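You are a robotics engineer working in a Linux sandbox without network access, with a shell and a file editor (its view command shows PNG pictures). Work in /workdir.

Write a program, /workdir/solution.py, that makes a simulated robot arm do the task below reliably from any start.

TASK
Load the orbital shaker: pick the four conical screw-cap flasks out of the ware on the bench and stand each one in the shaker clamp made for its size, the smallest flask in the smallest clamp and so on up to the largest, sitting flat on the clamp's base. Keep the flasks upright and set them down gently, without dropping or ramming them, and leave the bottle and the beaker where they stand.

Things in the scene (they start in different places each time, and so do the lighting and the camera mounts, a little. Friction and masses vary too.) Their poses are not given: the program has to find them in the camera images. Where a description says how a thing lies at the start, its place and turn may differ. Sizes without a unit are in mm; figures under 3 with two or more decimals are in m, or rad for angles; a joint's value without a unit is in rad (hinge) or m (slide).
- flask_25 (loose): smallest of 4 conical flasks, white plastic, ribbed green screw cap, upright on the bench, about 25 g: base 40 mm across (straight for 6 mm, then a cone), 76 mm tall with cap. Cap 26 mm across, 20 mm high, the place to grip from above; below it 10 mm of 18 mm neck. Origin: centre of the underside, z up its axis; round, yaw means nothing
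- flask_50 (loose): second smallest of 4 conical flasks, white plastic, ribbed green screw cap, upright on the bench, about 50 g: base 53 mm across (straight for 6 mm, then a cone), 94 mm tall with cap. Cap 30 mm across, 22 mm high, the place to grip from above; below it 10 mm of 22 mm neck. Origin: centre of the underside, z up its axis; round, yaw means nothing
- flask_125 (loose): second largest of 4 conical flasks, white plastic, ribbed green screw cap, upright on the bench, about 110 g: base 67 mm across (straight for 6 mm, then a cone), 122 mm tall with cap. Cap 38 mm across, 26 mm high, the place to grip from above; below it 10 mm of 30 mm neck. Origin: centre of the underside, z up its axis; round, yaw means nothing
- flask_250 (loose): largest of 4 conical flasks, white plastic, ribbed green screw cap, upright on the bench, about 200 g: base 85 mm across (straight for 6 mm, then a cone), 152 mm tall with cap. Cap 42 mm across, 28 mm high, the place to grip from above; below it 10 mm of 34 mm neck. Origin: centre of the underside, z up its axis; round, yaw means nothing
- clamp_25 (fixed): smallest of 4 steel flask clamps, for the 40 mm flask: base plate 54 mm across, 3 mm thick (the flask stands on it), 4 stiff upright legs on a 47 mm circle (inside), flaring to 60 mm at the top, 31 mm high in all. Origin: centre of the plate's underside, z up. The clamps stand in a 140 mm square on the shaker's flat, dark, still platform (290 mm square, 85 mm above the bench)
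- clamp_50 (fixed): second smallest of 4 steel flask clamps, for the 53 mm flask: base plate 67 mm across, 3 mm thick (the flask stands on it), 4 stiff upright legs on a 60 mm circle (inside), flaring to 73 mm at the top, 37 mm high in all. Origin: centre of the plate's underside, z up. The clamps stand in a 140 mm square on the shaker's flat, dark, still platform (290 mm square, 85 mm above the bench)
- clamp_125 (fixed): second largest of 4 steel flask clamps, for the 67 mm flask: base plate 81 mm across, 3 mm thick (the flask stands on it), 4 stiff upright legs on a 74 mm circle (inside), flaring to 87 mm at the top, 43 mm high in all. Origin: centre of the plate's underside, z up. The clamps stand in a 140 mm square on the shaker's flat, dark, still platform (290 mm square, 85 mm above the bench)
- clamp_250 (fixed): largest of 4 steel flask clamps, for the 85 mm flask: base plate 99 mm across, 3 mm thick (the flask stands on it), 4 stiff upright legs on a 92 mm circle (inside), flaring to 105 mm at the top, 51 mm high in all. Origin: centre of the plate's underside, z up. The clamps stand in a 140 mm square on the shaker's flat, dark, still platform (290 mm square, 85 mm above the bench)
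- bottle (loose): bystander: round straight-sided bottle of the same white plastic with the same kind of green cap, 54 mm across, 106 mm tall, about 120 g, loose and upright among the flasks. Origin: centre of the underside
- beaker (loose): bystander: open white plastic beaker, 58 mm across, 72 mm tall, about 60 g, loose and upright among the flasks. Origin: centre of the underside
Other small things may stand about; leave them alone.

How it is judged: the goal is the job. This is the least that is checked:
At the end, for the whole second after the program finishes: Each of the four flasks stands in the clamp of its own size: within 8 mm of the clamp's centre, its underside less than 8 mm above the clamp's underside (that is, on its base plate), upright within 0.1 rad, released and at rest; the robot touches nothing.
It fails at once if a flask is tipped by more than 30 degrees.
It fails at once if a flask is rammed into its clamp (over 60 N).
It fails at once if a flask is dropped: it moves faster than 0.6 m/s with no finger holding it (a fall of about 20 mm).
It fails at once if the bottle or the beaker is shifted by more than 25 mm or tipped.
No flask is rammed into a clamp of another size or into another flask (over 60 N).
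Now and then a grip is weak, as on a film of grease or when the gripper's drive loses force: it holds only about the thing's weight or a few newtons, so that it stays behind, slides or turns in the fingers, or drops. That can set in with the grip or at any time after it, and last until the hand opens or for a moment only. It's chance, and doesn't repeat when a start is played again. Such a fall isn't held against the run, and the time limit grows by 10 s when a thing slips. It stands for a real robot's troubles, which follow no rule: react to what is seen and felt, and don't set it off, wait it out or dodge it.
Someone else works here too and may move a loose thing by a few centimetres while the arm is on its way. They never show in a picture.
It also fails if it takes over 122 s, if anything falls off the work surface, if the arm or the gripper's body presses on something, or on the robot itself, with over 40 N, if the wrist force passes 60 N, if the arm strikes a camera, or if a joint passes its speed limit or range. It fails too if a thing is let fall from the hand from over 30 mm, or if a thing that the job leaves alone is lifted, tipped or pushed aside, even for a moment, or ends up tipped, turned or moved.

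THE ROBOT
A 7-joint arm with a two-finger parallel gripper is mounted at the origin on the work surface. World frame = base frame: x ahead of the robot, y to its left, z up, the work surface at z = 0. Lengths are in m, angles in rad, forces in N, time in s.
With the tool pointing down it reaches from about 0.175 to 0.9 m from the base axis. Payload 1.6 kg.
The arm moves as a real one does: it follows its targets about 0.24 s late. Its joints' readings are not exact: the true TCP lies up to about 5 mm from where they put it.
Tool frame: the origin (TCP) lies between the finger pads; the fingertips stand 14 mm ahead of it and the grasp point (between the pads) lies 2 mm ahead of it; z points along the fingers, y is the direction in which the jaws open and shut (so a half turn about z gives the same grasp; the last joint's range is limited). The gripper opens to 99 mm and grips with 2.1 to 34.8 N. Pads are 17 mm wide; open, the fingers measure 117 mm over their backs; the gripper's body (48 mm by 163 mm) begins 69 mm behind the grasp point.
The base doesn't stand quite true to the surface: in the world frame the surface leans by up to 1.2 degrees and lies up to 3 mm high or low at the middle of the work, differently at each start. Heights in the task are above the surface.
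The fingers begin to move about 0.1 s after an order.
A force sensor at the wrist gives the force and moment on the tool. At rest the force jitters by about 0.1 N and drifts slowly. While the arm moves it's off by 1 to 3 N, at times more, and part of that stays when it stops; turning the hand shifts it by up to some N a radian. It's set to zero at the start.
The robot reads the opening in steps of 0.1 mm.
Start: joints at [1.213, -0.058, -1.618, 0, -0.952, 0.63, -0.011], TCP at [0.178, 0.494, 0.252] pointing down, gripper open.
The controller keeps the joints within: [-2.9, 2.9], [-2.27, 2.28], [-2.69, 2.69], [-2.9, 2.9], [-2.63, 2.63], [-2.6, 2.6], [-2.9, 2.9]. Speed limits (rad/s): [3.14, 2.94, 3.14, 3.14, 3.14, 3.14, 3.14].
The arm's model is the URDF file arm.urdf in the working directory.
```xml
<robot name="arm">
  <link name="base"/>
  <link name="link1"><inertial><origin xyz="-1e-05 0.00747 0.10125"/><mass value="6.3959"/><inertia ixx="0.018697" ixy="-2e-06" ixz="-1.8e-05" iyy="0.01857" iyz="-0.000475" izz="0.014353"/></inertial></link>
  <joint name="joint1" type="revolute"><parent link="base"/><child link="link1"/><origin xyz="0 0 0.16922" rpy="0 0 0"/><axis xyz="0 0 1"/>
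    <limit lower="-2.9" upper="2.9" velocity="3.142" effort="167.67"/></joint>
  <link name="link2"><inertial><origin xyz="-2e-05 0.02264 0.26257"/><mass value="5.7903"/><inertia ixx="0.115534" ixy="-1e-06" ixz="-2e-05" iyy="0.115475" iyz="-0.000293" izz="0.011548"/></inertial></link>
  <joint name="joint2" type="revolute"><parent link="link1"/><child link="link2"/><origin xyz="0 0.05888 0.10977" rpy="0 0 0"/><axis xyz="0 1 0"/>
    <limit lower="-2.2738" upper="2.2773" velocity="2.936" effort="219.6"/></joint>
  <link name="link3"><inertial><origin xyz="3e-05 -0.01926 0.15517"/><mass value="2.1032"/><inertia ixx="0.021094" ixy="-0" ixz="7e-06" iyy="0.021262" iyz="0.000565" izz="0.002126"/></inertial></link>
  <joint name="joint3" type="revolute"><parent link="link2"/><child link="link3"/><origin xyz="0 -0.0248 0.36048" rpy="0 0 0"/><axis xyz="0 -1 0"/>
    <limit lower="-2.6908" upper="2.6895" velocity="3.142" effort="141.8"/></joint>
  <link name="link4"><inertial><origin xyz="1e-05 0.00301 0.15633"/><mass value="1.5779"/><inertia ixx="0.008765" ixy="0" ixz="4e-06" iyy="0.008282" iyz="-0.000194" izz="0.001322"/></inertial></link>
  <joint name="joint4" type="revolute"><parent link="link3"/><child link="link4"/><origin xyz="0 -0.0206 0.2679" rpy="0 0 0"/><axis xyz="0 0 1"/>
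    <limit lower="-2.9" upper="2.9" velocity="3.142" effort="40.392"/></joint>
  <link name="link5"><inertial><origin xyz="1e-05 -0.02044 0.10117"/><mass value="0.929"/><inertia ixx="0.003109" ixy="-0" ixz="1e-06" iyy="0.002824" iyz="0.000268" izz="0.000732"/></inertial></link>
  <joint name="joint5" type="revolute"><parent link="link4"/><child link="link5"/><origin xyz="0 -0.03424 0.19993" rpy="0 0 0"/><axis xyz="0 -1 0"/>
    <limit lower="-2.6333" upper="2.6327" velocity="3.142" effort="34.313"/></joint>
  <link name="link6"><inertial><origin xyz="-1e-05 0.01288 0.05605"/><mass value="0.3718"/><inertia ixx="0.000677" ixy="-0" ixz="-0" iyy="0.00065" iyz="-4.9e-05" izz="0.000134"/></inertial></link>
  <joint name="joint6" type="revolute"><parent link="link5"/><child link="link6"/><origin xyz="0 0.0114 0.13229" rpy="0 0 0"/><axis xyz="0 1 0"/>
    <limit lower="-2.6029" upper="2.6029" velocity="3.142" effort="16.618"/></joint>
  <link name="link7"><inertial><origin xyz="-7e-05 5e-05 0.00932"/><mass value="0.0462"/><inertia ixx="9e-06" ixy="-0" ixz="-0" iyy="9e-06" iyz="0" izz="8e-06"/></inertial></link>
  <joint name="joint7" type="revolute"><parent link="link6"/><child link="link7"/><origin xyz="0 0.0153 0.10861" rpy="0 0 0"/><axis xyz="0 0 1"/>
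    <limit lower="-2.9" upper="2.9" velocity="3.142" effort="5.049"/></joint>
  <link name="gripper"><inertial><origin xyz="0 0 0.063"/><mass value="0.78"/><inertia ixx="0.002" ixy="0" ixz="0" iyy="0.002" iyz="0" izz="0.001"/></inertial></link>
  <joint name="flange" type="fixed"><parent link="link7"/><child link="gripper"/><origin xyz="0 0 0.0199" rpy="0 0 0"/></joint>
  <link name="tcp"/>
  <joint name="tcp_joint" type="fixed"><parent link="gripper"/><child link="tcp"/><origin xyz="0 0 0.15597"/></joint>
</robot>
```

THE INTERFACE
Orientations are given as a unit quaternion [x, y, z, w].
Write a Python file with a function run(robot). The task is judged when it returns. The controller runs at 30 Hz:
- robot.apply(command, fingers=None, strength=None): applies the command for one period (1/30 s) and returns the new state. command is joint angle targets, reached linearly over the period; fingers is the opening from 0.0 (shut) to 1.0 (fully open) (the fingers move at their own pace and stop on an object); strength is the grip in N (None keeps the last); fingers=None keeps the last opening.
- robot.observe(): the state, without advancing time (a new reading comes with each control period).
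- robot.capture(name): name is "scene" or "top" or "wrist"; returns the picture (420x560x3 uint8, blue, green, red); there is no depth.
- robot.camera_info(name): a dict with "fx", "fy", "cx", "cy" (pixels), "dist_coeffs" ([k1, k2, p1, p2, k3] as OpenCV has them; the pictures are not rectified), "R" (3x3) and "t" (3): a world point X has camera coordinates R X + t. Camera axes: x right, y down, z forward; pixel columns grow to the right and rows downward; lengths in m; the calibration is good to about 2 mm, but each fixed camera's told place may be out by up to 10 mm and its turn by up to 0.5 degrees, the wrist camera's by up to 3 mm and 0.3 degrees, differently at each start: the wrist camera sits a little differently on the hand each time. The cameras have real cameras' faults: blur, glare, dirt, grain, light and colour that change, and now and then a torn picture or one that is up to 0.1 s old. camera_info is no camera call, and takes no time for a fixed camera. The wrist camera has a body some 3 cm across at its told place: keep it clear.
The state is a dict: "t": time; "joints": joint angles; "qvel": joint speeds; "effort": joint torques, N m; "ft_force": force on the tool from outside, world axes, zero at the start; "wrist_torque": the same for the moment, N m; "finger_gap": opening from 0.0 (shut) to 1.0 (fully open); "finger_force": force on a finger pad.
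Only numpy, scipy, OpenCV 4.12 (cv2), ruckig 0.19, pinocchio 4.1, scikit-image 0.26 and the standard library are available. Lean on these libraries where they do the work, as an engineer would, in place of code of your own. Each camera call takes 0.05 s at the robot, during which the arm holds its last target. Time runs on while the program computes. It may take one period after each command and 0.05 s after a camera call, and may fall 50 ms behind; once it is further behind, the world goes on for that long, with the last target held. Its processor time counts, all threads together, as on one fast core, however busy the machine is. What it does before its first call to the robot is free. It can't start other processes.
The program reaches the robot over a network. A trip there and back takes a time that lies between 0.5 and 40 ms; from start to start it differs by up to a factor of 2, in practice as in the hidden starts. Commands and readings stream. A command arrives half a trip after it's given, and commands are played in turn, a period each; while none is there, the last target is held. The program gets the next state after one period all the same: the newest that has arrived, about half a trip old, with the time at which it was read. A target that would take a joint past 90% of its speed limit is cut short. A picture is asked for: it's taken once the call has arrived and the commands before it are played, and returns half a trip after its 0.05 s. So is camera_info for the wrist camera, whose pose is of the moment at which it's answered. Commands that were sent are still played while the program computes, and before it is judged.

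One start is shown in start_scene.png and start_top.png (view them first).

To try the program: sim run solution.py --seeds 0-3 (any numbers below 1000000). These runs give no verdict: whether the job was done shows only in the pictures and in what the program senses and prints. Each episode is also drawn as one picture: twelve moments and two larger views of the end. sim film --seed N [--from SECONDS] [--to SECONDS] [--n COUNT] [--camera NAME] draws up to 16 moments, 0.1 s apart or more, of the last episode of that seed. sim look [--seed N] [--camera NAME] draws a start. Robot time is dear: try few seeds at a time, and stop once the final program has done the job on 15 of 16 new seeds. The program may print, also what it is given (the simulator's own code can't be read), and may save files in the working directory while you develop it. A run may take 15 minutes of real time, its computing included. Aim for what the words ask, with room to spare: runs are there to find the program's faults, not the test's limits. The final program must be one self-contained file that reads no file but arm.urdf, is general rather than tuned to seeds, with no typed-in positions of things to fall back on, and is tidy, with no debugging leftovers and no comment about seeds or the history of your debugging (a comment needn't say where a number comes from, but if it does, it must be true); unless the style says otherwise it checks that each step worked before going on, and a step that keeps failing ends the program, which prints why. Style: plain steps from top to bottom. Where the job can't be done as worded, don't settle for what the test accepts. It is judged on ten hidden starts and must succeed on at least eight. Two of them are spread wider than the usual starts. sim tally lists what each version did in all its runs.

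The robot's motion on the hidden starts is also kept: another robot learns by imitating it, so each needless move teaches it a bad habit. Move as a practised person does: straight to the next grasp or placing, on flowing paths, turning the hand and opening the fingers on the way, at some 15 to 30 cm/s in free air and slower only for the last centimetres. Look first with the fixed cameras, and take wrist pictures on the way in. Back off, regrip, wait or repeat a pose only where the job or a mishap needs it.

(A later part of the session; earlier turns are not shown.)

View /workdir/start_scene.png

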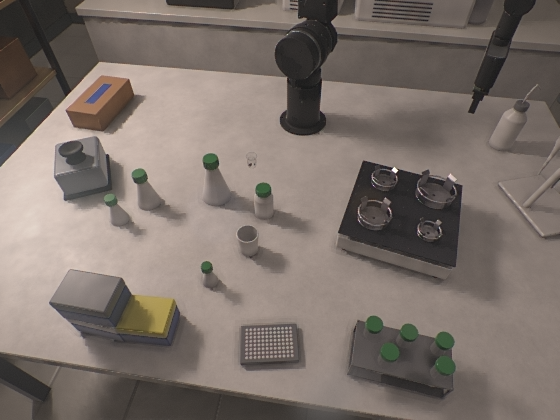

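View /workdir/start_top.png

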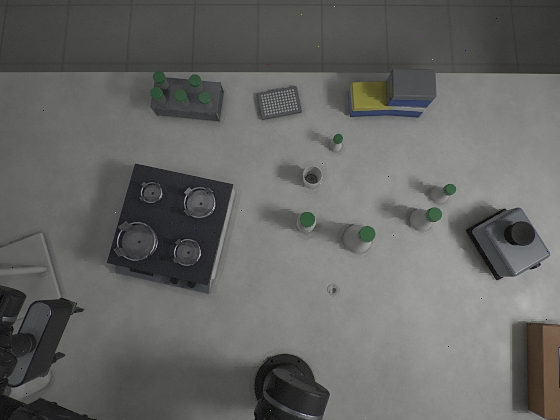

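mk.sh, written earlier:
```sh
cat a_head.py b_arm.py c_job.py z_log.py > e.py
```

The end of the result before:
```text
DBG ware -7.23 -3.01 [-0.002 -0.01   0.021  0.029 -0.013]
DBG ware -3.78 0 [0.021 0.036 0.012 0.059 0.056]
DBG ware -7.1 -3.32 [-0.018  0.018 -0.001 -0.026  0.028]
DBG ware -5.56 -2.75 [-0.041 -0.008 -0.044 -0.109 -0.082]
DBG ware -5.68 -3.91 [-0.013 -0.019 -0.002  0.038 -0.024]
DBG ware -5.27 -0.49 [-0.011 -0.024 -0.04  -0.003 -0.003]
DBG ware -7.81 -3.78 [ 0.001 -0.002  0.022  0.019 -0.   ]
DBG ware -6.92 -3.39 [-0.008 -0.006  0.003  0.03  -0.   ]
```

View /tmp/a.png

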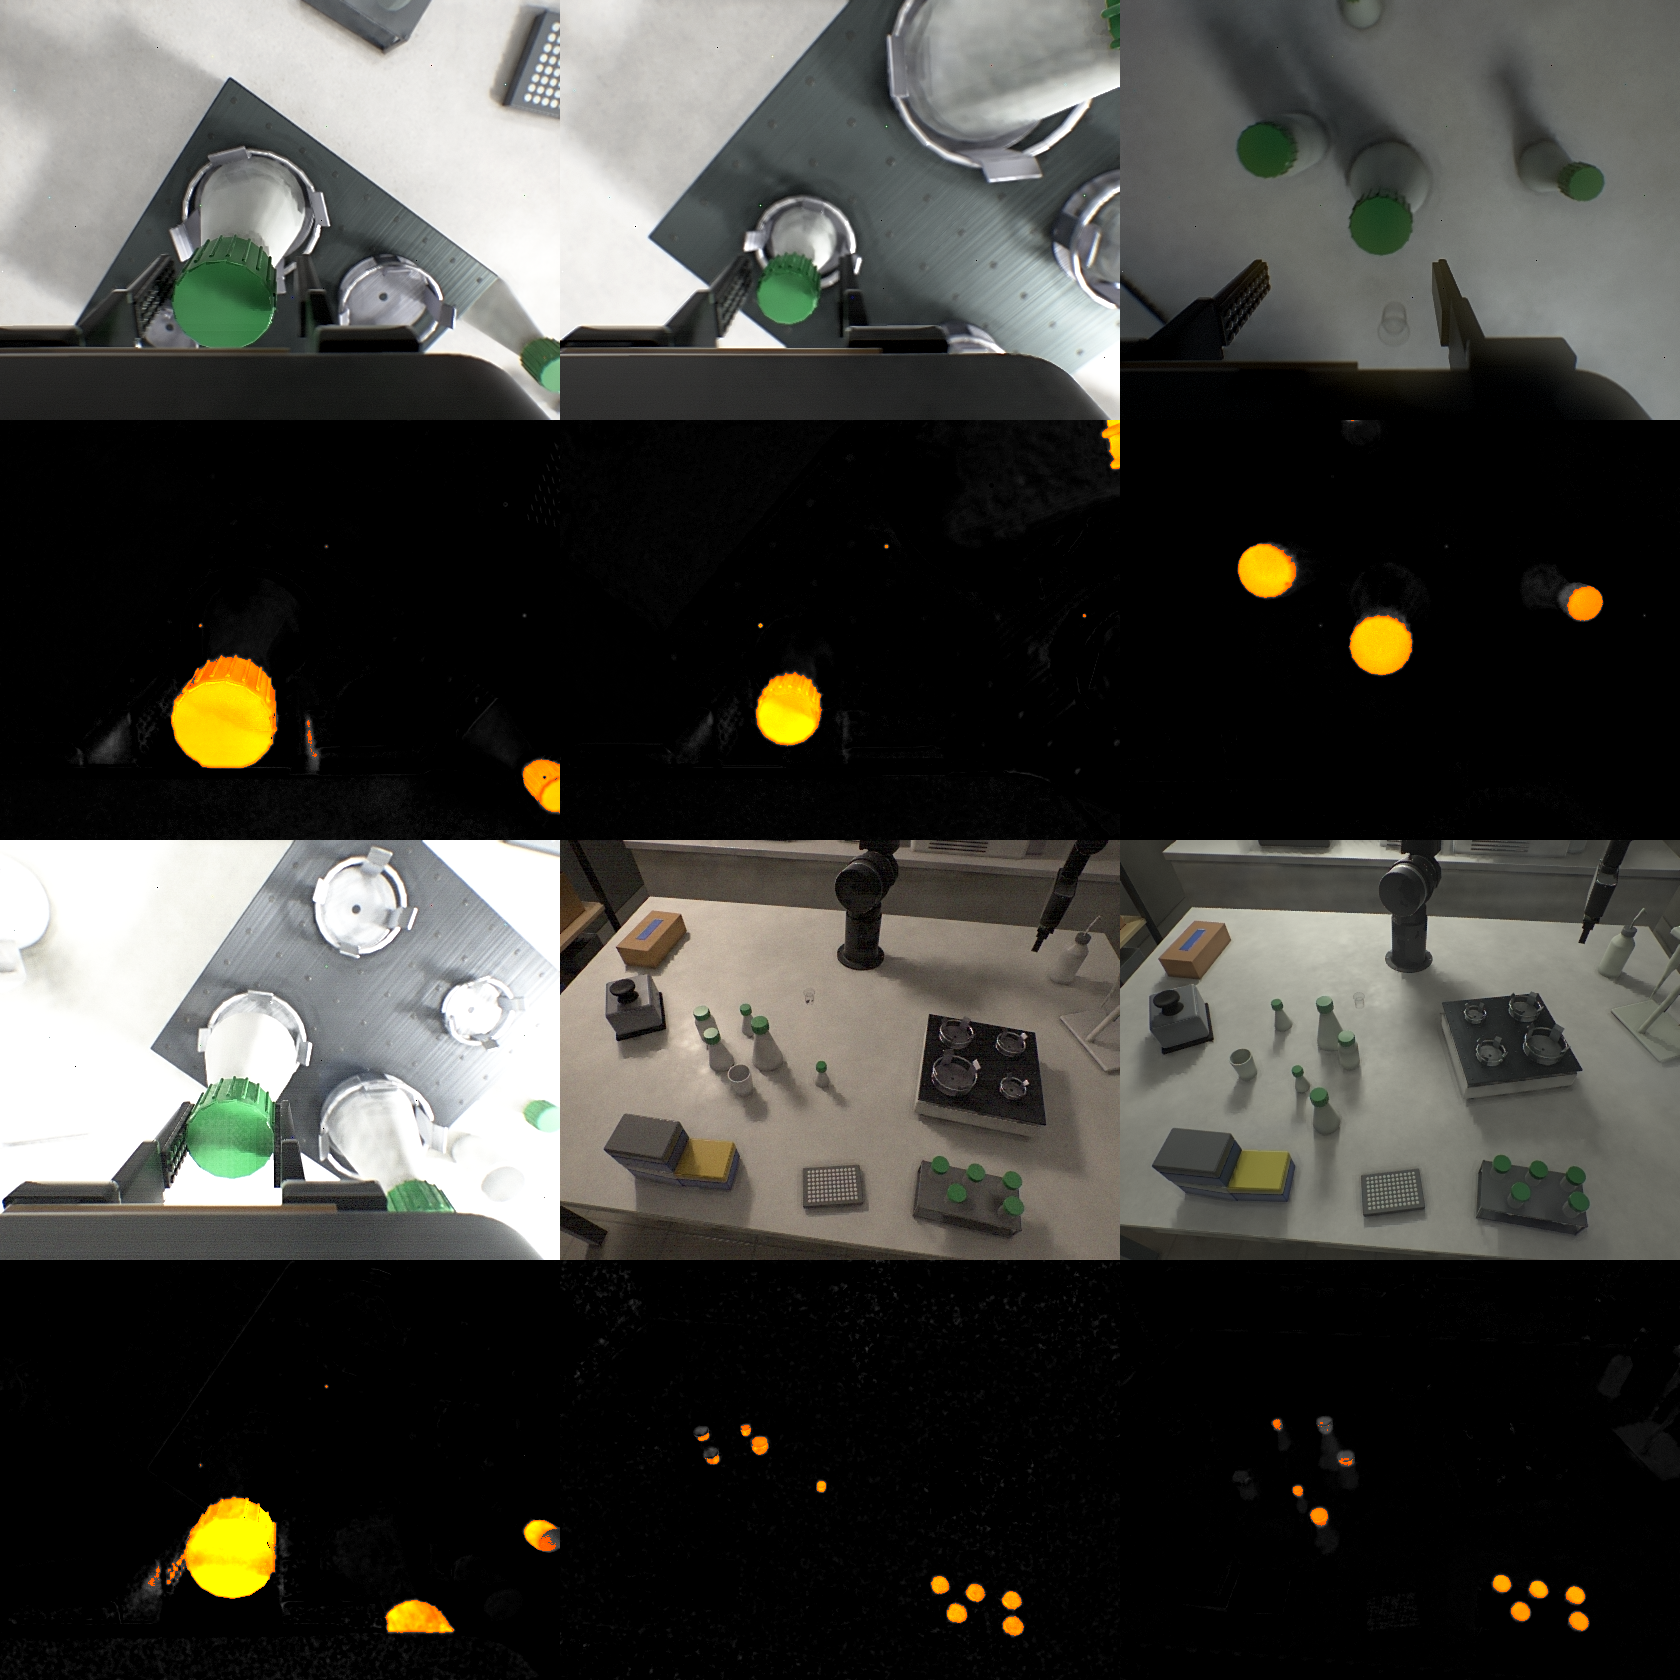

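```bash
cd /workdir; sed -i 's#(0, 0), 0.7) / 0.3, 0, 1)#(0, 0), 0.7) / 0.22, 0, 1)#; s/cost\[nearest < 0.072\] += 1.0/cost[nearest < 0.072] += 2.0/' a_head.py; python t1.py d/g* | grep ware; sh mk.sh; sim run e.py --seeds 10-17 > o2.txt; cat > sum.sh <<'E'
grep -vE 'DBG (cap|shk|grip|inhand|beaker|shaker)|drawn' $1 | sed 's/ (forces smoothed over 0.04 s; joint_speed as a share of its limit)//'
E
sh sum.sh o2.txt
```

```text
DBG ware -8.63 -4.01 [-0.002 -0.01   0.021  0.029 -0.013]
DBG ware -5.33 -2.09 [0.021 0.036 0.012 0.059 0.056]
DBG ware -8.25 -3.41 [-0.018  0.018 -0.001 -0.026  0.028]
DBG ware -6.98 -3.4 [-0.041 -0.008 -0.044 -0.109 -0.082]
DBG ware -7.37 -5.17 [-0.013 -0.019 -0.002  0.038 -0.024]
DBG ware -6.66 -0.69 [-0.011 -0.024 -0.04  -0.003 -0.003]
DBG ware -9.06 -4.07 [ 0.001 -0.002  0.022  0.019 -0.   ]
DBG ware -8.35 -3.91 [-0.008 -0.006  0.003  0.03  -0.   ]
seed 10: ran (40.33 s, 0.44 s of it while the program computed)
  peaks: {'wrist_N': 9.8, 'joint_speed': 0.22}
  printed:
    DBG ware -8.57 -4.23 [0.009 0.015 0.004 0.031 0.021]
    DBG sizes [0.52 0.34 0.62 0.36] 0.6196023337543011
    DBG touch [ 0.3  0.  -0.7] [ 0.2 -0.8  4.1] 10.7167
    DBG seat [ 0.5 -0.2 -0.8] 10.975
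    DBG touch [0.4 0.2 0.4] [-0.4  0.1  5. ] 19.7333
    DBG seat [ 0.4 -0.1  0.5] 20.0
    DBG touch [ 0.4 -0.1  0.7] [-0.3 -0.9  4.6] 28.7833
    DBG seat [ 0.3 -0.2  0.4] 29.05
    DBG touch [ 0.4  0.  -0.3] [-0.8 -1.3  6.5] 37.9
    DBG seat [ 0.2 -0.4 -0.7] 38.1583
    All four flasks stand in their clamps.
    log L25190_23451 t 39.025
seed 11: ran (44.86 s, 0.53 s of it while the program computed)
  peaks: {'wrist_N': 6.58, 'joint_speed': 0.19}
  printed:
    DBG ware -7.83 -3.49 [-0.055  0.003 -0.026  0.03  -0.002]
    DBG sizes [0.31 0.54 0.55 0.56] 0.7472021542489529
    DBG touch [0.2 0.5 0.6] [-0.9  1.   6.3] 13.2167
    DBG seat [-0.   1.5  0.3] 13.4833
    DBG touch [ 0.5  0.3 -0.6] [ 1.  -0.6  3.6] 22.95
    DBG seat [0.5 0.1 1.5] 23.2083
    DBG touch [0.1 0.3 0.4] [-1.1  0.8  4.2] 32.7333
    DBG seat [0.4 1.1 0.8] 32.9917
    DBG halt 40.1
    DBG touch [ 0.3  0.3 -0.4] [-0.9  1.1  6.9] 42.4167
    DBG seat [ 0.5  0.5 -1. ] 42.6833
    All four flasks stand in their clamps.
    log L25190_23456 t 43.55
seed 12: ran (47.02 s, 0.53 s of it while the program computed)
  peaks: {'wrist_N': 9.79, 'joint_speed': 0.2}
  printed:
    DBG ware -6.45 -2.21 [-0.007  0.03   0.029  0.042  0.015]
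    DBG sizes [0.51 0.53 0.62 0.23] 0.6360972821712494
    flask_250: the grip gave way
    DBG t 7.275
    DBG seat [-105.6 -523.3  -84.3] 7.5333
    DBG touch [ 0.4  0.3 -0.9] [-0.7  0.7  6.9] 13.4167
    DBG seat [ 0.4  0.2 -0.5] 13.675
    DBG touch [ 0.1  0.5 -1.3] [-0.9  0.7  6.5] 23.5417
    DBG seat [0.5 1.5 0.1] 23.8
    DBG touch [ 0.2  0.2 -0.2] [-1.   0.1  4.4] 33.2583
    DBG seat [1.  0.7 1. ] 33.5167
    DBG touch [ 0.2  0.4 -4.5] [-0.9  0.   6.8] 44.5333
    DBG seat [ 1.5  1.2 -1.2] 44.7917
    All four flasks stand in their clamps.
    log L25190_23452 t 45.6583
seed 13: ran (42.83 s, 0.64 s of it while the program computed)
  peaks: {'wrist_N': 7.58, 'joint_speed': 0.17}; upsets: ['flask_25 was moved 32 mm at 30.9 s']
  printed:
    DBG ware -6.79 -3.74 [ 0.004  0.004  0.033 -0.015 -0.021]
    DBG sizes [0.49 0.52 0.38 0.47] 0.5953673794865608
    DBG halt 8.85
    DBG touch [0.1 0.1 0.3] [-0.1  0.6  3.8] 11.4083
    DBG seat [-0.2  1.5 -0.1] 11.675
    DBG touch [ 0.4  0.  -1.2] [ 0.1 -0.8  6.2] 19.7417
    DBG seat [ 0.9 -0.1 -0.7] 20.0
    DBG touch [ 0.4  0.2 -0.4] [ 0.3 -0.6  3.5] 27.8833
    DBG seat [ 0.7 -0.3  1.4] 28.1417
    DBG halt 32.1917
    DBG touch [ 0.2  0.2 -0.3] [-0.5  0.5  7.2] 40.3333
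    DBG seat [0.2 1.  0. ] 40.6
    All four flasks stand in their clamps.
    log L25190_23455 t 41.4667
seed 14: ran (40.6 s, 0.53 s of it while the program computed)
  peaks: {'wrist_N': 8.41, 'joint_speed': 0.21}
  printed:
    DBG ware -8.24 -4.51 [-0.015  0.     0.002  0.044  0.001]
    DBG sizes [0.56 0.54 0.29 0.41] 0.4224022962152958
    DBG touch [0.3 0.5 3.3] [-1.3  1.2  6.8] 12.375
    DBG seat [0.8 1.4 3.8] 12.6333
    DBG touch [ 0.1  0.1 -4.5] [0.6 1.  3.6] 21.7833
    DBG seat [0.8 0.4 1.4] 22.0417
    DBG touch [0.4 0.3 4.9] [0.3 0.4 6.2] 30.7417
    DBG seat [0.5 0.8 4.9] 31.0083
    DBG touch [0.5 0.3 2.1] [0.  0.3 6.6] 38.1583
    DBG seat [2.  1.1 4. ] 38.425
    All four flasks stand in their clamps.
    log L25234_30547 t 39.2917
seed 15: ran (43.38 s, 0.43 s of it while the program computed)
  peaks: {'wrist_N': 10.57, 'joint_speed': 0.18}
  printed:
    DBG ware -5.12 -2.75 [-0.025  0.014  0.015  0.014 -0.004]
    DBG sizes [0.51 0.48 0.37 0.65] 0.6010494008660316
    DBG touch [ 0.2  0.1 -3. ] [ 0.2 -1.3  4.7] 12.55
    DBG seat [ 1.8  0.2 -1.3] 12.8083
    DBG halt 19.0833
    DBG touch [ 0.2  0.  -0.5] [ 0.6 -1.2  4.1] 21.625
    DBG seat [ 1.  -0.4  0.1] 21.8833
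    DBG touch [ 0.4  0.  -0. ] [ 0.2 -1.8  6.3] 30.5417
    DBG seat [ 0.5 -0.2 -0.3] 30.8083
    DBG halt 38.4167
    DBG touch [ 0.3  0.1 -3.6] [ 0.6 -1.7  8.2] 40.9417
    DBG seat [ 1.4  0.1 -2.1] 41.2083
    All four flasks stand in their clamps.
    log L25235_30732 t 42.075
seed 16: ran (41.73 s, 0.47 s of it while the program computed)
  peaks: {'wrist_N': 9.76, 'joint_speed': 0.19}; upsets: ['flask_25 was moved 20 mm at 3.9 s']
  printed:
    DBG ware -2.49 -1.1 [-0.004  0.011  0.021  0.02  -0.006]
    DBG sizes [0.46 0.58 0.61 0.37] 0.8233818858861923
    DBG touch [ 0.5  0.4 -0.2] [-0.9  0.8  6.3] 11.65
    DBG seat [ 0.6  1.  -0.3] 11.9167
    DBG touch [ 0.1  0.2 -1.3] [-1.   0.1  4.2] 21.5
    DBG seat [ 0.4  1.  -0.4] 21.7667
    DBG touch [0.1 0.2 0.4] [-0.4 -0.1  4.3] 30.6583
    DBG seat [0.9 0.6 1. ] 30.925
    DBG touch [ 0.2  0.3 -2.7] [-1.4  0.2  6.4] 39.2917
    DBG seat [ 0.8  1.  -1.6] 39.5583
    All four flasks stand in their clamps.
    log L25238_31169 t 40.425
seed 17: ran (28.6 s, 0.4 s of it while the program computed)
  peaks: {'wrist_N': 8.4, 'joint_speed': 0.3}
  printed:
    DBG ware -1.78 -1.67 [0.012 0.028 0.091 0.17  0.004]
    DBG sizes [0.39 0.48 0.53 0.46] 0.6306602377444506
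    DBG touch [0.1 0.  0.7] [-0.9  0.1  4.3] 10.9083
    DBG seat [0.2 0.3 0.5] 11.1667
    DBG touch [ 0.2  0.1 -0. ] [-2.3  0.9  7.1] 19.9583
    DBG seat [0.6 0.7 0.4] 20.2167
    DBG halt 23.1833
    DBG halt 24.3
    DBG halt 24.8167
    DBG halt 25.3333
    flask_50: it is not where it was
    DBG t 25.7333
    Stopped: the point [0.877 0.262 0.294] is out of the arm's reach
    log L25239_31352 t 27.2917
8 run
```

```bash
cd /workdir; grep -B8 -A4 'DBG halt' o2.txt | cut -c1-170 | head -75; cat > t5.py <<'E'
import pickle,glob,sys
exec(open('a_head.py').read())
def W(n,c='wrist'): return [e[2] for e in pickle.load(open('d/'+n+'.pkl','rb')) if e[0]=='cap' and e[1]==c]
def f(i):
    g=greenness(i);o=cv2.cvtColor(np.uint8(np.clip(g*600,0,255)),8);o[g>.14,2]=255;o[g>.14,0]=0;return o
rows=[]
for n in sys.argv[1:]:
    t,s=[np.uint8(np.median(W(n,c),0)) for c in('top','scene')]
    rows.append(np.hstack([cv2.resize(x,None,fx=1.6,fy=1.6) for x in (t[40:290,100:],s[130:380,60:500])]))
    rows.append(np.hstack([cv2.resize(x,None,fx=1.6,fy=1.6) for x in (f(t)[40:290,100:],f(s)[130:380,60:500])]))
cv2.imwrite('/tmp/a.png',np.vstack(rows))
E
python t5.py L25239_31352 L25238_31169
```

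View /tmp/a.png

```text
    DBG seat [0.4 1.1 0.8] 32.9917
    DBG cap flask_25 [ 579.2 -210.    73.8] [-5.5  0.4  1.4] 0.98
    DBG cap flask_25 [ 578.3 -209.5   71.1] [-0.9  0.5 -2.7] 0.93
    DBG cap flask_25 [ 578.7 -209.6   72.6] [ 0.4 -0.1  1.4] 0.86
    DBG grip 0.025344279661016954 15.992728896499102 37.3417
    DBG cap flask_25 [631.2 114.9 215.8] [-1.1 -2.3 -1.6] 0.6
    DBG inhand [  1.3  -2.1 -12.1]
    DBG shk [ 583.5  203.9   81.2   -8.8   -7.  -247.4] [0.5 1.4 0.  0.1 0.2 0.5] [34, 21] 0.96 [] 0.41
    DBG halt 40.1
    DBG cap flask_25 [632.8 118.8 208.3] [0.4 0.3 0.8] 0.68
    DBG inhand [  0.8  -1.9 -12.9]
    DBG shk [ 583.6  204.4   81.    -8.8   -7.  -247.6] [ 0.1  0.5 -0.2 -0.  -0.  -0.2] [34, 20] 1.0 [] 0.44
    DBG touch [ 0.3  0.3 -0.4] [-0.9  1.1  6.9] 42.4167
--
    DBG cap flask_250 [689.6 -64.  147.5] [-1.2  0.5 -2.2] 0.93
    DBG grip 0.04141979418886199 25.90622328221798 6.0833
    DBG cap flask_250 [520.6 108.5 359.3] [ 0.1 -3.1  0.7] 0.84
    DBG inhand [  2.   -2.7 -10.9]
    DBG shk [ 564.9  197.8   88.5    2.9    8.8 -123.2] [-8.1  1.3  0.7  0.4  1.9 10.7] [23, 35] 0.75 [] 0.37
    DBG cap flask_250 [489.8 135.5 314.7] [ 0.3 -0.1  0.5] 0.88
    DBG inhand [  1.7  -2.9 -11.4]
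    DBG shk [ 572.1  197.    87.7    2.9    8.6 -131.5] [ 7.3 -0.8 -0.8 -0.  -0.2 -8.3] [27, 60] 1.0 [-0.   0.  -0.1  0. ] 0.45
    DBG halt 8.85
    DBG cap flask_250 [493.3 136.4 308.4] [0. 0. 0.] 0.88
    DBG inhand [  1.7  -2.9 -11.5]
    DBG shk [ 572.1  197.1   87.7    2.8    8.6 -131.9] [-0.   0.1 -0.  -0.1 -0.  -0.4] [28, 60] 1.0 [-0. -0. -0.  0.] 0.44
    DBG touch [0.1 0.1 0.3] [-0.1  0.6  3.8] 11.4083
--
    DBG cap flask_50 [652.6 253.3 245.9] [ 0.5 -3.2 -0.4] 0.82
    DBG inhand [  1.6  -2.7 -12.3]
    DBG shk [ 571.8  198.4   87.1    3.4    9.9 -130.1] [-0.5  0.6 -0.5  1.2  0.9  0.1] [36, 44] 0.95 [] 0.5
    DBG touch [ 0.4  0.2 -0.4] [ 0.3 -0.6  3.5] 27.8833
    DBG cap flask_50 [651.9 258.2 181.9] [ 0.3 -0.4  1.8] 0.86
    DBG seat [ 0.7 -0.3  1.4] 28.1417
    DBG cap flask_25 [ 514.5 -503.1   76.8] [-23.9 -23.9   2.4] 0.94
    DBG cap flask_25 [ 510.4 -505.8   70.9] [-4.  -2.8 -5.9] 0.95
    DBG halt 32.1917
    DBG cap flask_25 [ 513.2 -503.1   73.2] [2.8 2.7 2.4] 0.92
    DBG cap flask_25 [ 513.5 -503.5   73.9] [ 0.4 -0.4  0.7] 0.94
    DBG grip 0.025489104116222763 15.946567360206245 34.3167
    DBG cap flask_25 [511.9 272.2 218.8] [-1.1 -3.5 -2.7] 0.83
--
    DBG seat [ 1.8  0.2 -1.3] 12.8083
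    DBG cap flask_125 [560.7 -11.2 122. ] [ 1.3 -0.1  2.2] 0.97
    DBG cap flask_125 [560.7 -11.4 120.6] [-0.  -0.2 -1.5] 0.89
    DBG cap flask_125 [559.9 -11.2 119.8] [-0.7  0.2 -0.8] 0.94
    DBG grip 0.037364709443099275 22.007669866643482 16.7583
    DBG cap flask_125 [495.  191.1 280.1] [-1.4  0.9 -0.9] 0.84
    DBG inhand [  1.9   1.8 -10.7]
    DBG shk [ 447.3  280.1   89.8   17.6    2.1 -237.8] [ 2.6  0.7 -0.6 -0.4  0.3  1.4] [48, 44] 0.97 [-0.5  0.1] 0.41
    DBG halt 19.0833
    DBG cap flask_125 [497.5 192.4 271.1] [-0.2 -0.  -0.2] 0.88
    DBG inhand [  2.1   1.9 -10.5]
    DBG shk [ 447.4  280.1   89.6   17.5    2.1 -237. ] [ 0.1  0.  -0.2 -0.1  0.   0.8] [45, 41] 0.93 [-0.7  0.2] 0.38
    DBG touch [ 0.2  0.  -0.5] [ 0.6 -1.2  4.1] 21.625
--
    DBG seat [ 0.5 -0.2 -0.3] 30.8083
    DBG cap flask_25 [ 696.5 -136.3   74.9] [ 2.6 -2.1  2.8] 0.96
    DBG cap flask_25 [ 696.7 -136.6   74.3] [ 0.2 -0.3 -0.7] 0.91
    DBG cap flask_25 [ 696.  -136.2   70. ] [-0.7  0.3 -4.3] 0.89
    DBG grip 0.025489104116222763 16.020247476990335 35.0917
    DBG cap flask_25 [359.1 225.6 223.8] [-3.3  0.2 -1.3] 0.79
    DBG inhand [ 3.6  2.3 -6.7]
    DBG shk [ 447.2  279.4   89.6   16.9    1.8 -240.9] [ 1.  -0.8 -0.4 -0.1 -0.  -1.5] [22, 32] 0.96 [] 0.46
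    DBG halt 38.4167
    DBG cap flask_25 [361.9 226.3 214. ] [-0.1  0.  -0.2] 0.79
    DBG inhand [ 3.7  2.4 -6.6]
    DBG shk [ 447.2  279.4   89.6   16.9    1.8 -240.6] [ 0.1  0.  -0.  -0.   0.   0.3] [22, 32] 0.98 [] 0.4
    DBG touch [ 0.3  0.1 -3.6] [ 0.6 -1.7  8.2] 40.9417
--
    DBG cap flask_125 [ 510.2 -295.6  117.9] [-0.6  0.8 -0.4] 0.93
    DBG grip 0.037364709443099275 21.99788126670402 15.1833
    DBG cap flask_125 [494.8 132.  282.5] [ 0.4 -1.4  0. ] 0.94
    DBG inhand [  1.   -0.7 -12. ]
    DBG shk [559.3  60.7  90.   13.5  -4.9 -80.1] [-0.3 -1.2  0.8 -0.3 -0.5  0.6] [42, 60] 0.98 [-0.4 -0.2  0.   0.2] 0.41
```

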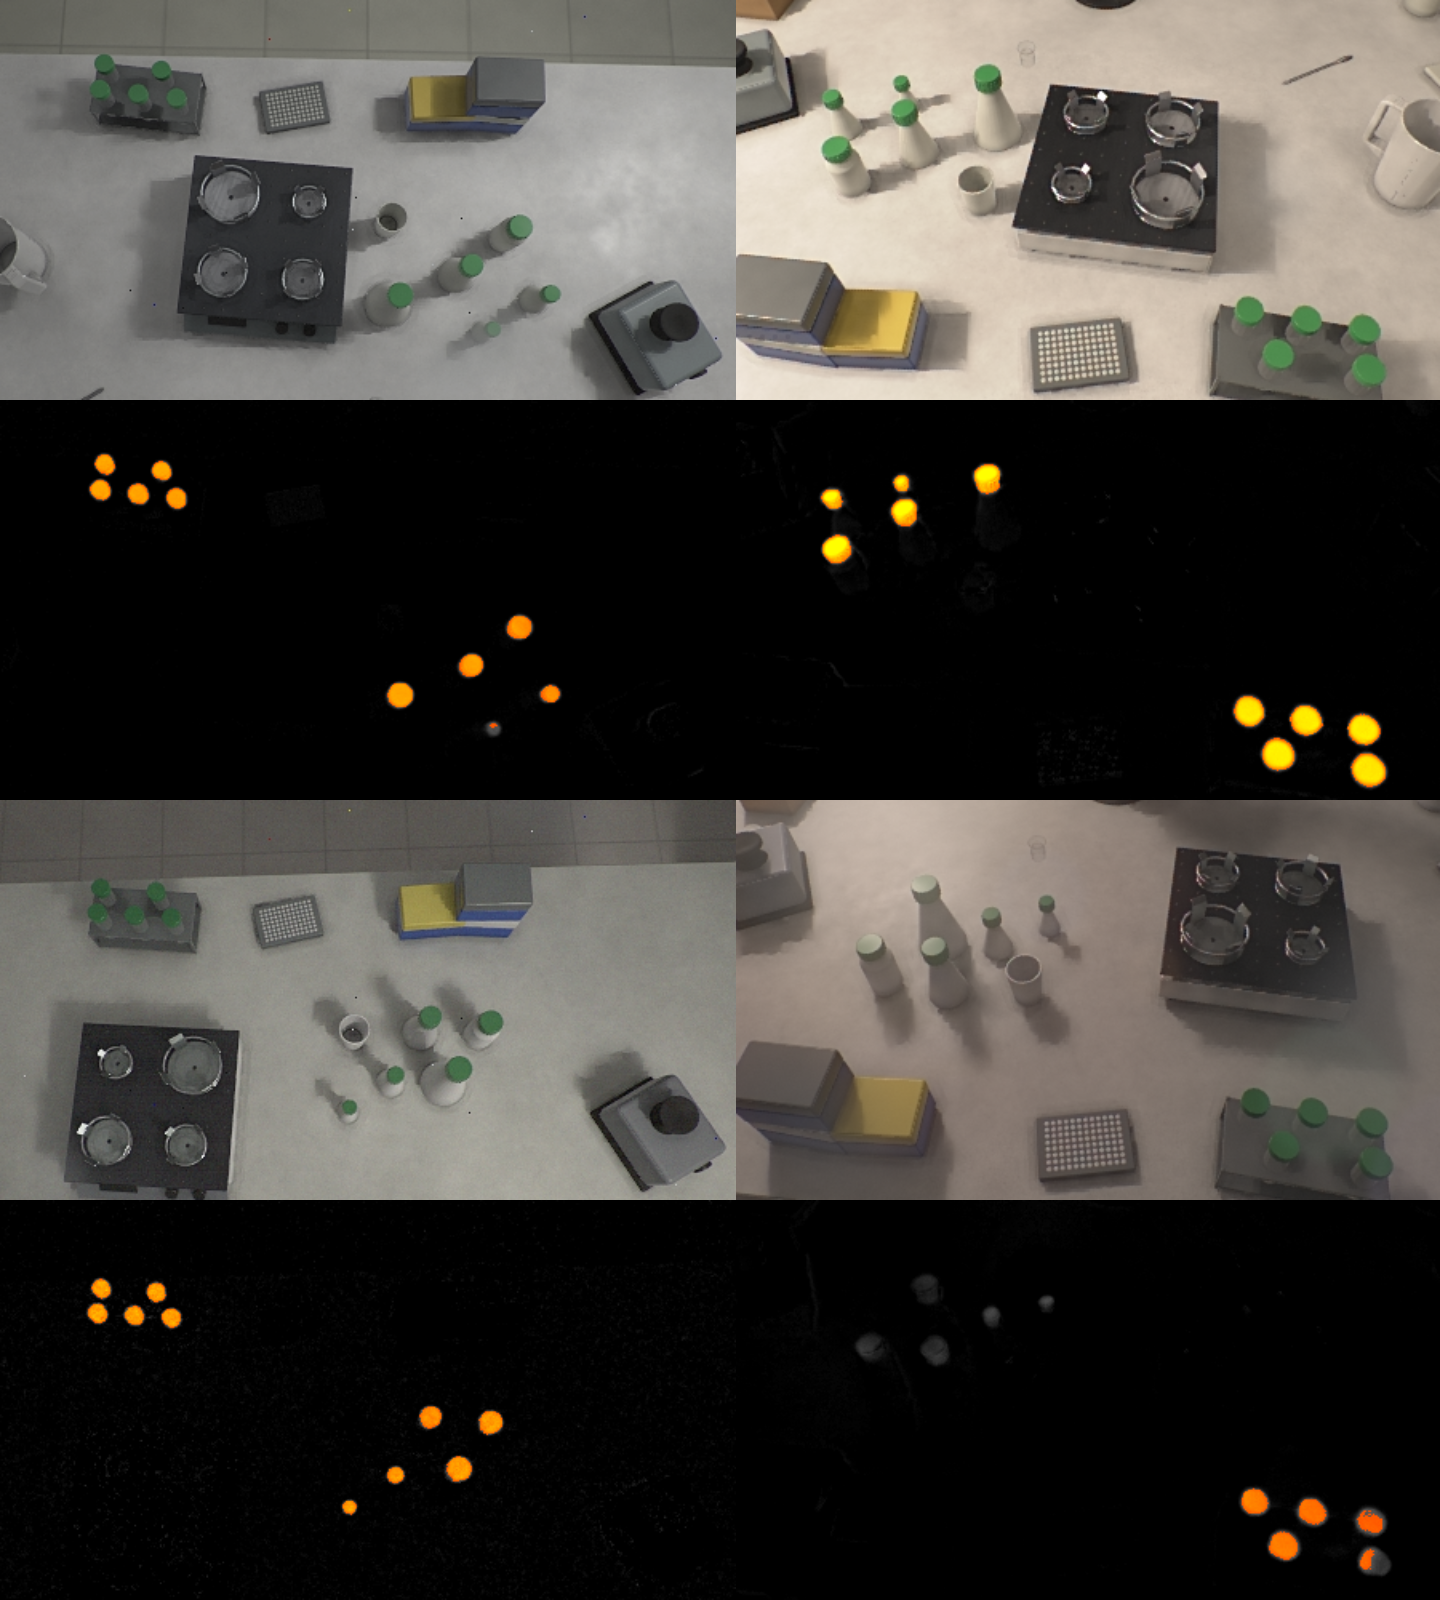

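```bash
cd /workdir; awk '/^seed 14: ran/{f=1} /^seed 15: ran/{f=0} f' o2.txt | grep -E 'shk|inhand|touch'|cut -c1-150; python - <<'E'
s=open('a_head.py').read()
a=s.index('def greenness');b=s.index('def circle')
s=s[:a]+'''def greenness(image, faintest):
    """1 on a cap and 0 round it. Haze and glare fade a cap, so each pixel is judged against the greenest near it,
    down to a share of green of faintest; a clear cap has 0.3 or more."""
    b, g, r = balanced(image)
    green = cv2.GaussianBlur((g - np.maximum(r, b)) / np.clip(g + 20, 80, 135), (0, 0), 0.7)
    coarse = cv2.medianBlur(cv2.resize(np.clip(green, -0.04, 0.04), None, fx=0.1, fy=0.1, interpolation=cv2.INTER_AREA), 5)
    green -= cv2.resize(coarse, green.shape[::-1])
    nearby = cv2.dilate(cv2.blur(green, (5, 5)), np.ones((19, 19), np.uint8))
    return np.clip(green / np.maximum(nearby, faintest), 0, 1)


'''+s[b:]
a=s.index('def green_blobs');b=s.index('def blob_as')
s=s[:a]+'''def green_blobs(green):
    """Centre and area (pixels) of each green patch."""
    square = np.ones((3, 3), np.uint8)
    count, labels, stats, _ = cv2.connectedComponentsWithStats(cv2.morphologyEx(np.uint8(green > 0.45), cv2.MORPH_OPEN, square))
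    blobs = []
    for k in range(1, count):
        x, y, w, h, area = stats[k]
        if area < 25 or min(x, y) < 3:
            continue
        box = np.s_[y - 3:y + h + 3, x - 3:x + w + 3]
        cover = np.clip(2.5 * green[box] - 0.35, 0, 1) * cv2.dilate(np.uint8(labels[box] == k), square, iterations=2)
        m = cv2.moments(np.float32(cover))
        blobs.append((np.array([x - 3 + m["m10"] / m["m00"], y - 3 + m["m01"] / m["m00"]]), m["m00"]))
    return blobs


'''+s[b:]
s=s.replace("greenness(top.image)","greenness(top.image, 0.08)").replace("np.clip(cv2.GaussianBlur(greenness(scene.image), (0, 0), 0.7) / 0.22, 0, 1)","greenness(scene.image, 0.08)")
a=s.index("    blobs = [blob for blob in green_blobs(greenness(view");b=s.index("    cap = min(options, key")
s=s[:a]+'''    for faintest in (0.28, 0.1):
        options = [blob_as(view, blob, ware, guess[2]) for blob in green_blobs(greenness(view.image, faintest))
                   if all(np.linalg.norm(view.on_level(blob[0], top[2]) - top) > 0.025 for top in others)]
        options = [cap for cap, misfit in options if -0.35 < misfit < 0.2 and np.linalg.norm(cap - guess) < reach]
        if options:
            break
    else:
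        return None
'''+s[b:]
a=s.index("    # Tubes in a rack");b=s.index("    options = []\n    for table in")
s=s[:a]+'''    # Tubes in a rack have green caps too, but these are alike and stand closer together than flasks do.
    spots, sizes = caps[:, -1, :2], np.log([area for _, area in blobs])
    twins = (np.linalg.norm(spots[:, None] - spots, axis=2) < 0.072) & (np.abs(sizes[:, None] - sizes) < 0.3)
    cost[twins.sum(axis=1) > 1] += 3.0
'''+s[b:]
s=s.replace("        options.append((table[rows, chosen].sum(), tuple(chosen)))\n    total, chosen = min(options)","        options.append((table[rows, chosen].sum(), tuple(chosen), table[rows, chosen].max()))\n    total, chosen, worst = min(options)").replace("print('DBG ware', round(total,2),","print('DBG ware', len(blobs), round(worst,2), round(total,2),").replace("if total > 0:","if worst > 1.0:")
open('a_head.py','w').write(s)
s=open('c_job.py').read()
s=s.replace("heights, tolerance, watch","heights, watch").replace("out within tolerance, with","out, with").replace("np.linalg.norm(change) < tolerance and np.linalg.norm((arm.tcp - target)[:2]) < 0.012","np.linalg.norm(change) < 0.008 and np.linalg.norm((arm.tcp - target)[:2]) < 0.014").replace("LAST_LOOK), 0.007)","LAST_LOOK))").replace("heights, 0.004, watch","heights, watch")
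s=s.replace('''            bench.shaker = shaker
        return seat''','''            # A late picture from a sinking hand is wrong in height alone.
            shaker[2] = np.clip(shaker[2], bench.shaker[2] - 0.001, bench.shaker[2] + 0.001)
            bench.shaker = shaker
        return seat''').replace("target - bench.up * 0.007","target - bench.up * 0.009")
open('c_job.py','w').write(s)
E
python t1.py d/g* d/L251* d/L252* | grep -E 'ware|beak'|paste - -;python replay.py L24797_9391 L25033_13542 | grep -c None; python t3.py | grep -A1 -E 'DBG (cap)' | head -12
```

View /tmp/a.png

```text
    DBG shk [528.7 248.7  85.5  -5.4 -10.2 167.6] [  4.8 -10.7  -2.5  -5.4 -10.2 -24.4] [63, 77] 0.99 [-0.  -0.  -0.4  0.2 -0.8  0.1  0.  -0.4] 0.83
    DBG inhand [  0.3  -2.1 -14.3]
    DBG shk [528.4 248.5  85.7  -4.2  -9.3 168.7] [-0.3 -0.2  0.2  1.2  0.9  1.1] [43, 71] 0.95 [-0.1 -0.2  0.1  0.1  0.1 -0.3] 0.7
    DBG inhand [  0.8  -2.1 -13.8]
    DBG shk [528.1 249.1  81.   -2.6  -9.4 168.6] [-0.3  0.6 -4.8  1.6 -0.1 -0.1] [47, 71] 0.99 [-0.3 -0.2 -0.   0.  -0.2 -0.2] 0.84
    DBG touch [0.3 0.5 3.3] [-1.3  1.2  6.8] 12.375
    DBG inhand [  2.4  -1.9 -10.6]
    DBG shk [529.1 248.4  83.7  -2.1  -8.6 167.4] [ 1.  -0.6  2.7  0.6  0.8 -1.3] [27, 48] 0.99 [ 0.3 -0.3] 0.05
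    DBG touch [ 0.1  0.1 -4.5] [0.6 1.  3.6] 21.7833
    DBG inhand [  0.9  -2.  -12. ]
    DBG shk [529.4 249.8  80.   -1.   -8.1 168.6] [ 0.3  1.4 -3.6  1.1  0.6  1.2] [37, 55] 0.99 [-0.7 -0. ] 0.92
    DBG touch [0.4 0.3 4.9] [0.3 0.4 6.2] 30.7417
    DBG inhand [ 4.1 -1.7 -7.7]
    DBG shk [529.1 248.4  80.1  -1.   -8.2 168.2] [-0.3 -1.4  0.1 -0.  -0.1 -0.3] [32, 22] 1.0 [] 0.38
    DBG touch [0.5 0.3 2.1] [0.  0.3 6.6] 38.1583
DBG ware 10 -1.24 -6.67 -2.79 [-0.002 -0.017  0.029  0.036 -0.014]	DBG beaker 0.15 0.12212177
DBG ware 15 -1.16 -6.42 -1.97 [ 0.007  0.032 -0.001  0.053  0.043]	DBG beaker 0.1285281 0.11644351
DBG ware 10 -1.06 -6.09 -2.71 [-0.019  0.013  0.006 -0.008  0.023]	DBG beaker 0.15 0.11484068
DBG ware 10 -1.01 -5.87 -3.46 [-0.026  0.007 -0.016 -0.044 -0.057]	DBG beaker 0.15 0.106173694
DBG ware 10 -1.04 -6.59 -4.29 [-0.019 -0.035 -0.017  0.034 -0.037]	DBG beaker 0.14115572 0.118072115
DBG ware 10 -0.95 -5.51 -0.45 [-0.012 -0.028 -0.047  0.011 -0.002]	DBG beaker 0.15 0.10725013
DBG ware 10 -1.32 -7.08 -3.49 [ 0.005 -0.007  0.013  0.016 -0.002]	DBG beaker 0.12471205 0.11525112
DBG ware 10 -1.24 -6.99 -3.45 [-0.005  0.002  0.012  0.037  0.005]	DBG beaker 0.15 0.11943381
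DBG ware 10 -1.3 -6.99 -2.6 [ 0.003  0.009 -0.011  0.024  0.019]	DBG beaker 0.15 0.11557746
DBG ware 11 -1.17 -6.91 -2.71 [-0.018  0.026  0.02   0.04   0.01 ]	DBG beaker 0.15 0.11392588
DBG ware 11 -1.16 -6.62 -2.94 [ 0.004  0.006  0.039 -0.017 -0.022]	DBG beaker 0.14169331 0.116839245
DBG ware 16 -1.09 -6.87 -2.69 [-0.063 -0.015  0.001  0.018 -0.006]	DBG beaker 0.15 0.11094842
DBG ware 10 -1.2 -6.58 -2.99 [-0.02  -0.    -0.     0.053  0.005]	DBG beaker 0.15 0.109064296
DBG ware 10 -1.21 -6.82 -2.86 [-0.022  0.024  0.024  0.029  0.   ]	DBG beaker 0.15 0.13239859
DBG ware 10 -0.99 -5.96 -3.28 [-0.012  0.011  0.021  0.024 -0.005]	DBG beaker 0.1326463 0.12920308
DBG ware 10 -1.22 -6.6 -3.26 [ 0.012  0.023  0.012  0.001 -0.003]	DBG beaker 0.15 0.11451211
0
DBG cap flask_250 [ 415.5 -195.4  152.9] [  5.4 -13.6   5.9] 0.98
    0.4074276190411539 0.01758551597595215
DBG cap flask_250 [ 415.6 -195.4  149.9] [  5.6 -13.6   2.9] 0.97
    0.40159933845607276 0.014626502990722656
DBG cap flask_250 [ 415.6 -195.3  145.9] [  5.6 -13.5  -1.1] 0.98
    0.37219643657845897 0.01526021957397461
DBG cap flask_250 [ 415.4 -195.3  153.1] [  5.4 -13.6   6.1] 0.99
    0.3244928995793647 0.01622605323791504
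DBG cap flask_25 [ 581.8 -239.9   76.2] [  7.8 -17.    5.2] 0.96
    0.4077449142543613 0.013945817947387695
DBG cap flask_25 [ 581.5 -239.8   73.2] [  7.5 -16.8   2.2] 0.96
    0.4017679730088053 0.01554250717163086
```

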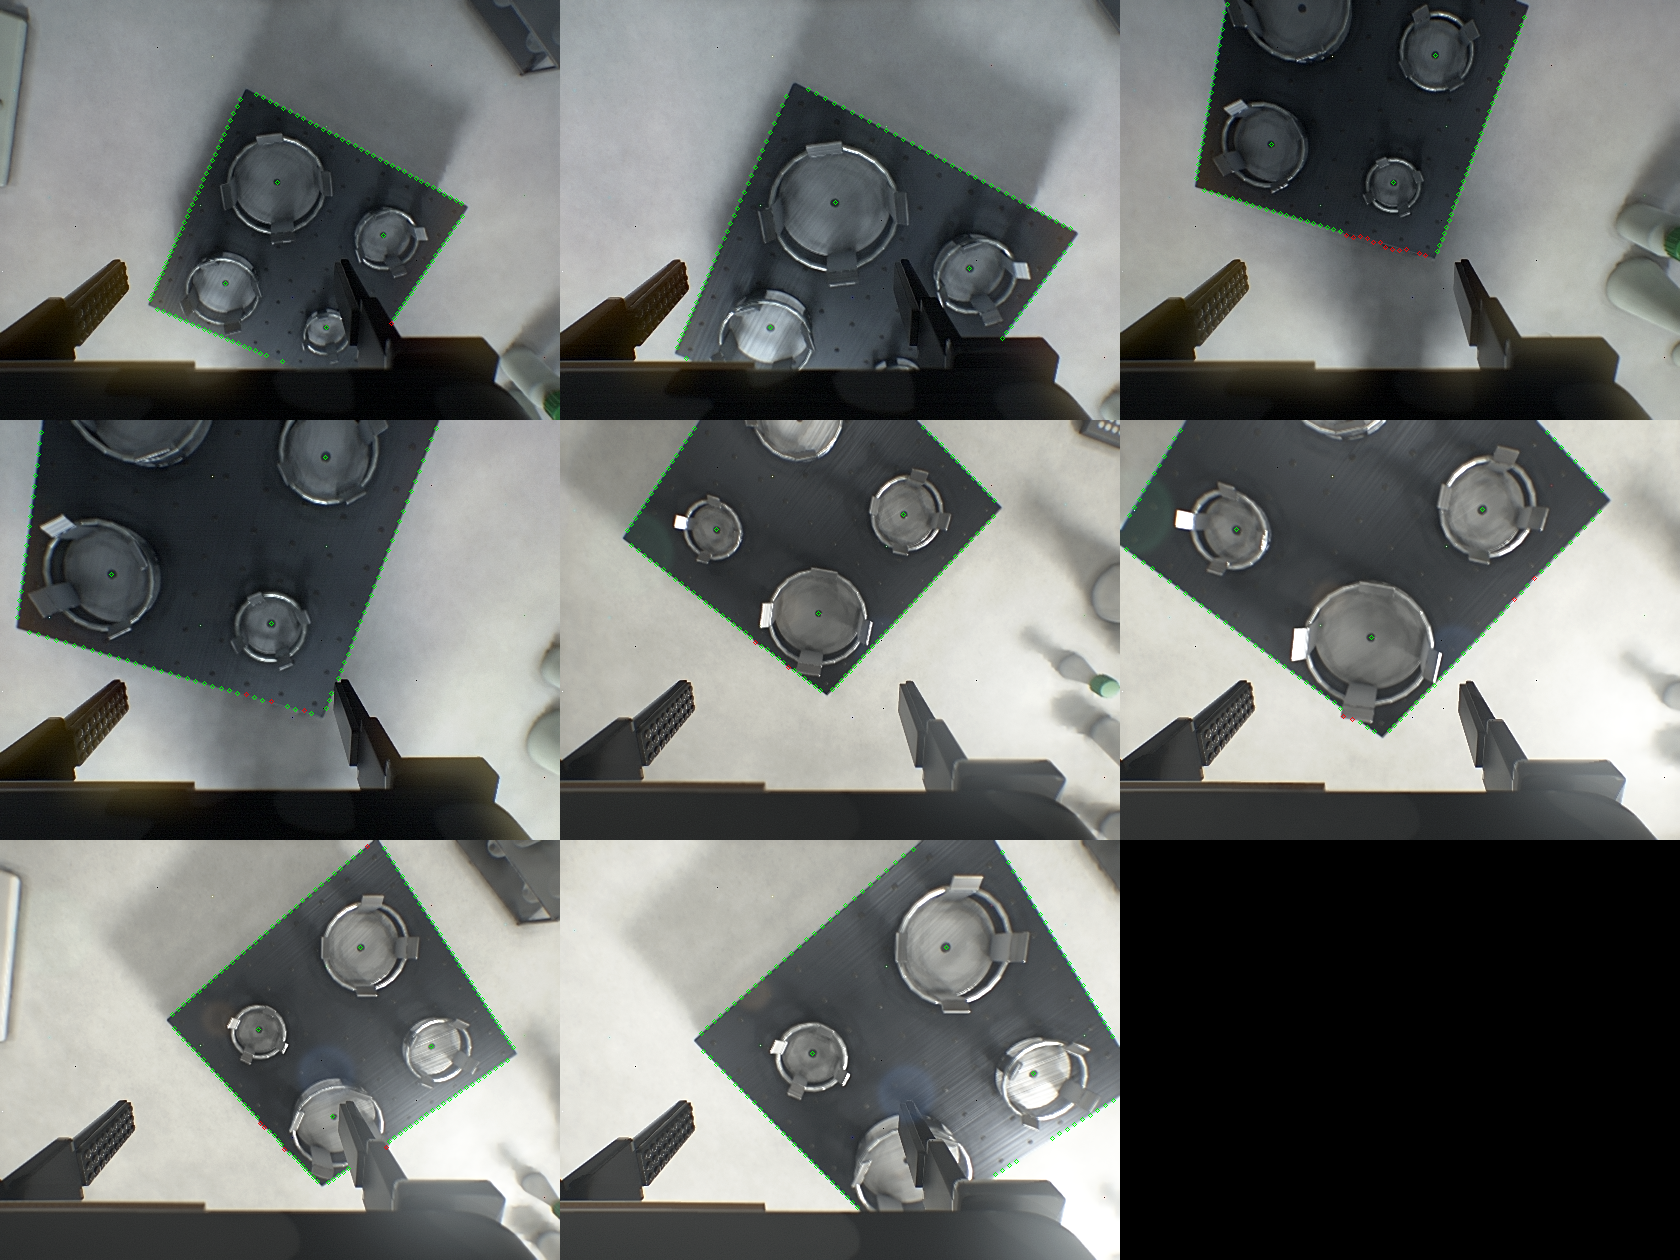

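```bash
cd /workdir; cat > inj.py <<'E'

# ---- test-only fault injection
_done=set(); _mc=measure_cap; _ms=measure_shaker; _cur={}
_load=load
def load(arm,bench,flask):
    _cur.update(f=flask,arm=arm,n=0); _load(arm,bench,flask)
def measure_cap(view,ware,guess,reach,others):
    c=_mc(view,ware,guess,reach,others); _cur['n']+=1
    if c is not None and _cur['n']<=2:
        H=_cur['arm'].hand().rotation
        if ware==FLASKS[2]: c=c+H[:,0]*.014
        if ware==FLASKS[3]: c=c+H[:,1]*.021
    return c
def measure_shaker(view,guess,*a):
    s=_ms(view,guess,*a)
    if s is not None and _cur.get('f')==FLASKS[1] and 'shk' not in _done:
        _done.add('shk'); s[0]+=.005; s[1]+=.0045
    return s
_tick=Arm.tick
def tick(self):
    if _cur.get('f')==FLASKS[0] and 'stay' not in _done and (self.opening==0 and self.legs):
        z0=self.tcp[2]; st=dict(self.state)
        while self.tcp[2]<z0+.03:
            self.opening=.046; _tick(self)
        self.opening=0.; _done.add('stay'); _cur['fake']=8
    _tick(self)
    if _cur.get('fake',0)>0: _cur['fake']-=1; self.state=dict(self.state,finger_force=26.)
Arm.tick=tick
E
cat a_head.py b_arm.py c_job.py inj.py z_log.py > e.py; sim run e.py --seeds 16-17 > o3.txt; sh sum.sh o3.txt
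```

```text
seed 16: ran (52.4 s, 0.55 s of it while the program computed)
  peaks: {'wrist_N': 9.89, 'joint_speed': 0.19}; upsets: ['flask_25 was moved 20 mm at 3.9 s']
  printed:
    DBG ware 10 -0.99 -5.96 -3.28 [-0.012  0.011  0.021  0.024 -0.005]
    DBG sizes [0.46 0.58 0.61 0.36] 0.8195946011692286
    flask_250: it slipped out of the fingers
    DBG t 7.2833
    DBG seat [ -27.4 -456.   -81.7] 7.75
    flask_250: it slipped out of the fingers
    DBG t 10.75
    DBG seat [ -29.  -456.5  -82.8] 11.1833
    DBG touch [0.4 0.3 0.4] [-0.4  0.   6.7] 18.3333
    DBG seat [ 0.2  1.2 -0.2] 18.6
    DBG touch [-0.2 -0.  -0.1] [-2.1 -3.3  6.5] 28.0167
    DBG seat [-3.1 -4.1  0.2] 28.2833
    flask_50: it is not between the fingers
    DBG t 32.35
    DBG seat [ 112.  -375.7  -82.6] 32.45
    DBG touch [0.2 0.1 0. ] [-0.8  0.6  4.9] 39.5
    DBG seat [1.1 0.7 1.1] 39.7667
    DBG halt 42.1
    DBG halt 42.8
    DBG touch [ 0.2  0.3 -2.5] [-1.5  0.3  5.9] 49.9583
    DBG seat [ 1.6  1.3 -0.2] 50.225
    All four flasks stand in their clamps.
    log L25382_10108 t 51.0917
seed 17: ran (48.69 s, 0.6 s of it while the program computed)
  peaks: {'wrist_N': 10.27, 'joint_speed': 0.19}
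  printed:
    DBG ware 10 -1.22 -6.6 -3.26 [ 0.012  0.023  0.012  0.001 -0.003]
    DBG sizes [0.39 0.48 0.54 0.46] 0.6459573935717344
    flask_250: it slipped out of the fingers
    DBG t 7.0333
    DBG seat [-182.1 -289.3  -93.9] 7.5
    DBG touch [0.2 0.1 0.8] [-1.3  0.4  6.9] 14.65
    DBG seat [0.7 0.3 1. ] 14.9083
    DBG touch [-0.2 -0.1  2. ] [-3.  -1.2  4.3] 23.5333
    DBG seat [-4.9 -0.6  1.4] 23.8
    flask_50: it is not between the fingers
    DBG t 28.05
    DBG seat [ -22.3 -442.   -92.9] 28.15
    DBG touch [ 0.3 -0.1  1.2] [-1.   1.1  9. ] 35.35
    DBG seat [0.3 0.3 0.4] 35.6083
    flask_25: it is not between the fingers
    DBG t 38.9583
    DBG seat [-219.4 -324.   -93.5] 39.05
    DBG halt 39.5667
    DBG touch [ 0.3 -0.  -0.6] [-0.6  0.7  6.9] 46.2083
    DBG seat [ 0.2  0.3 -1.4] 46.475
    All four flasks stand in their clamps.
    log L25382_10109 t 47.3417
2 run
```

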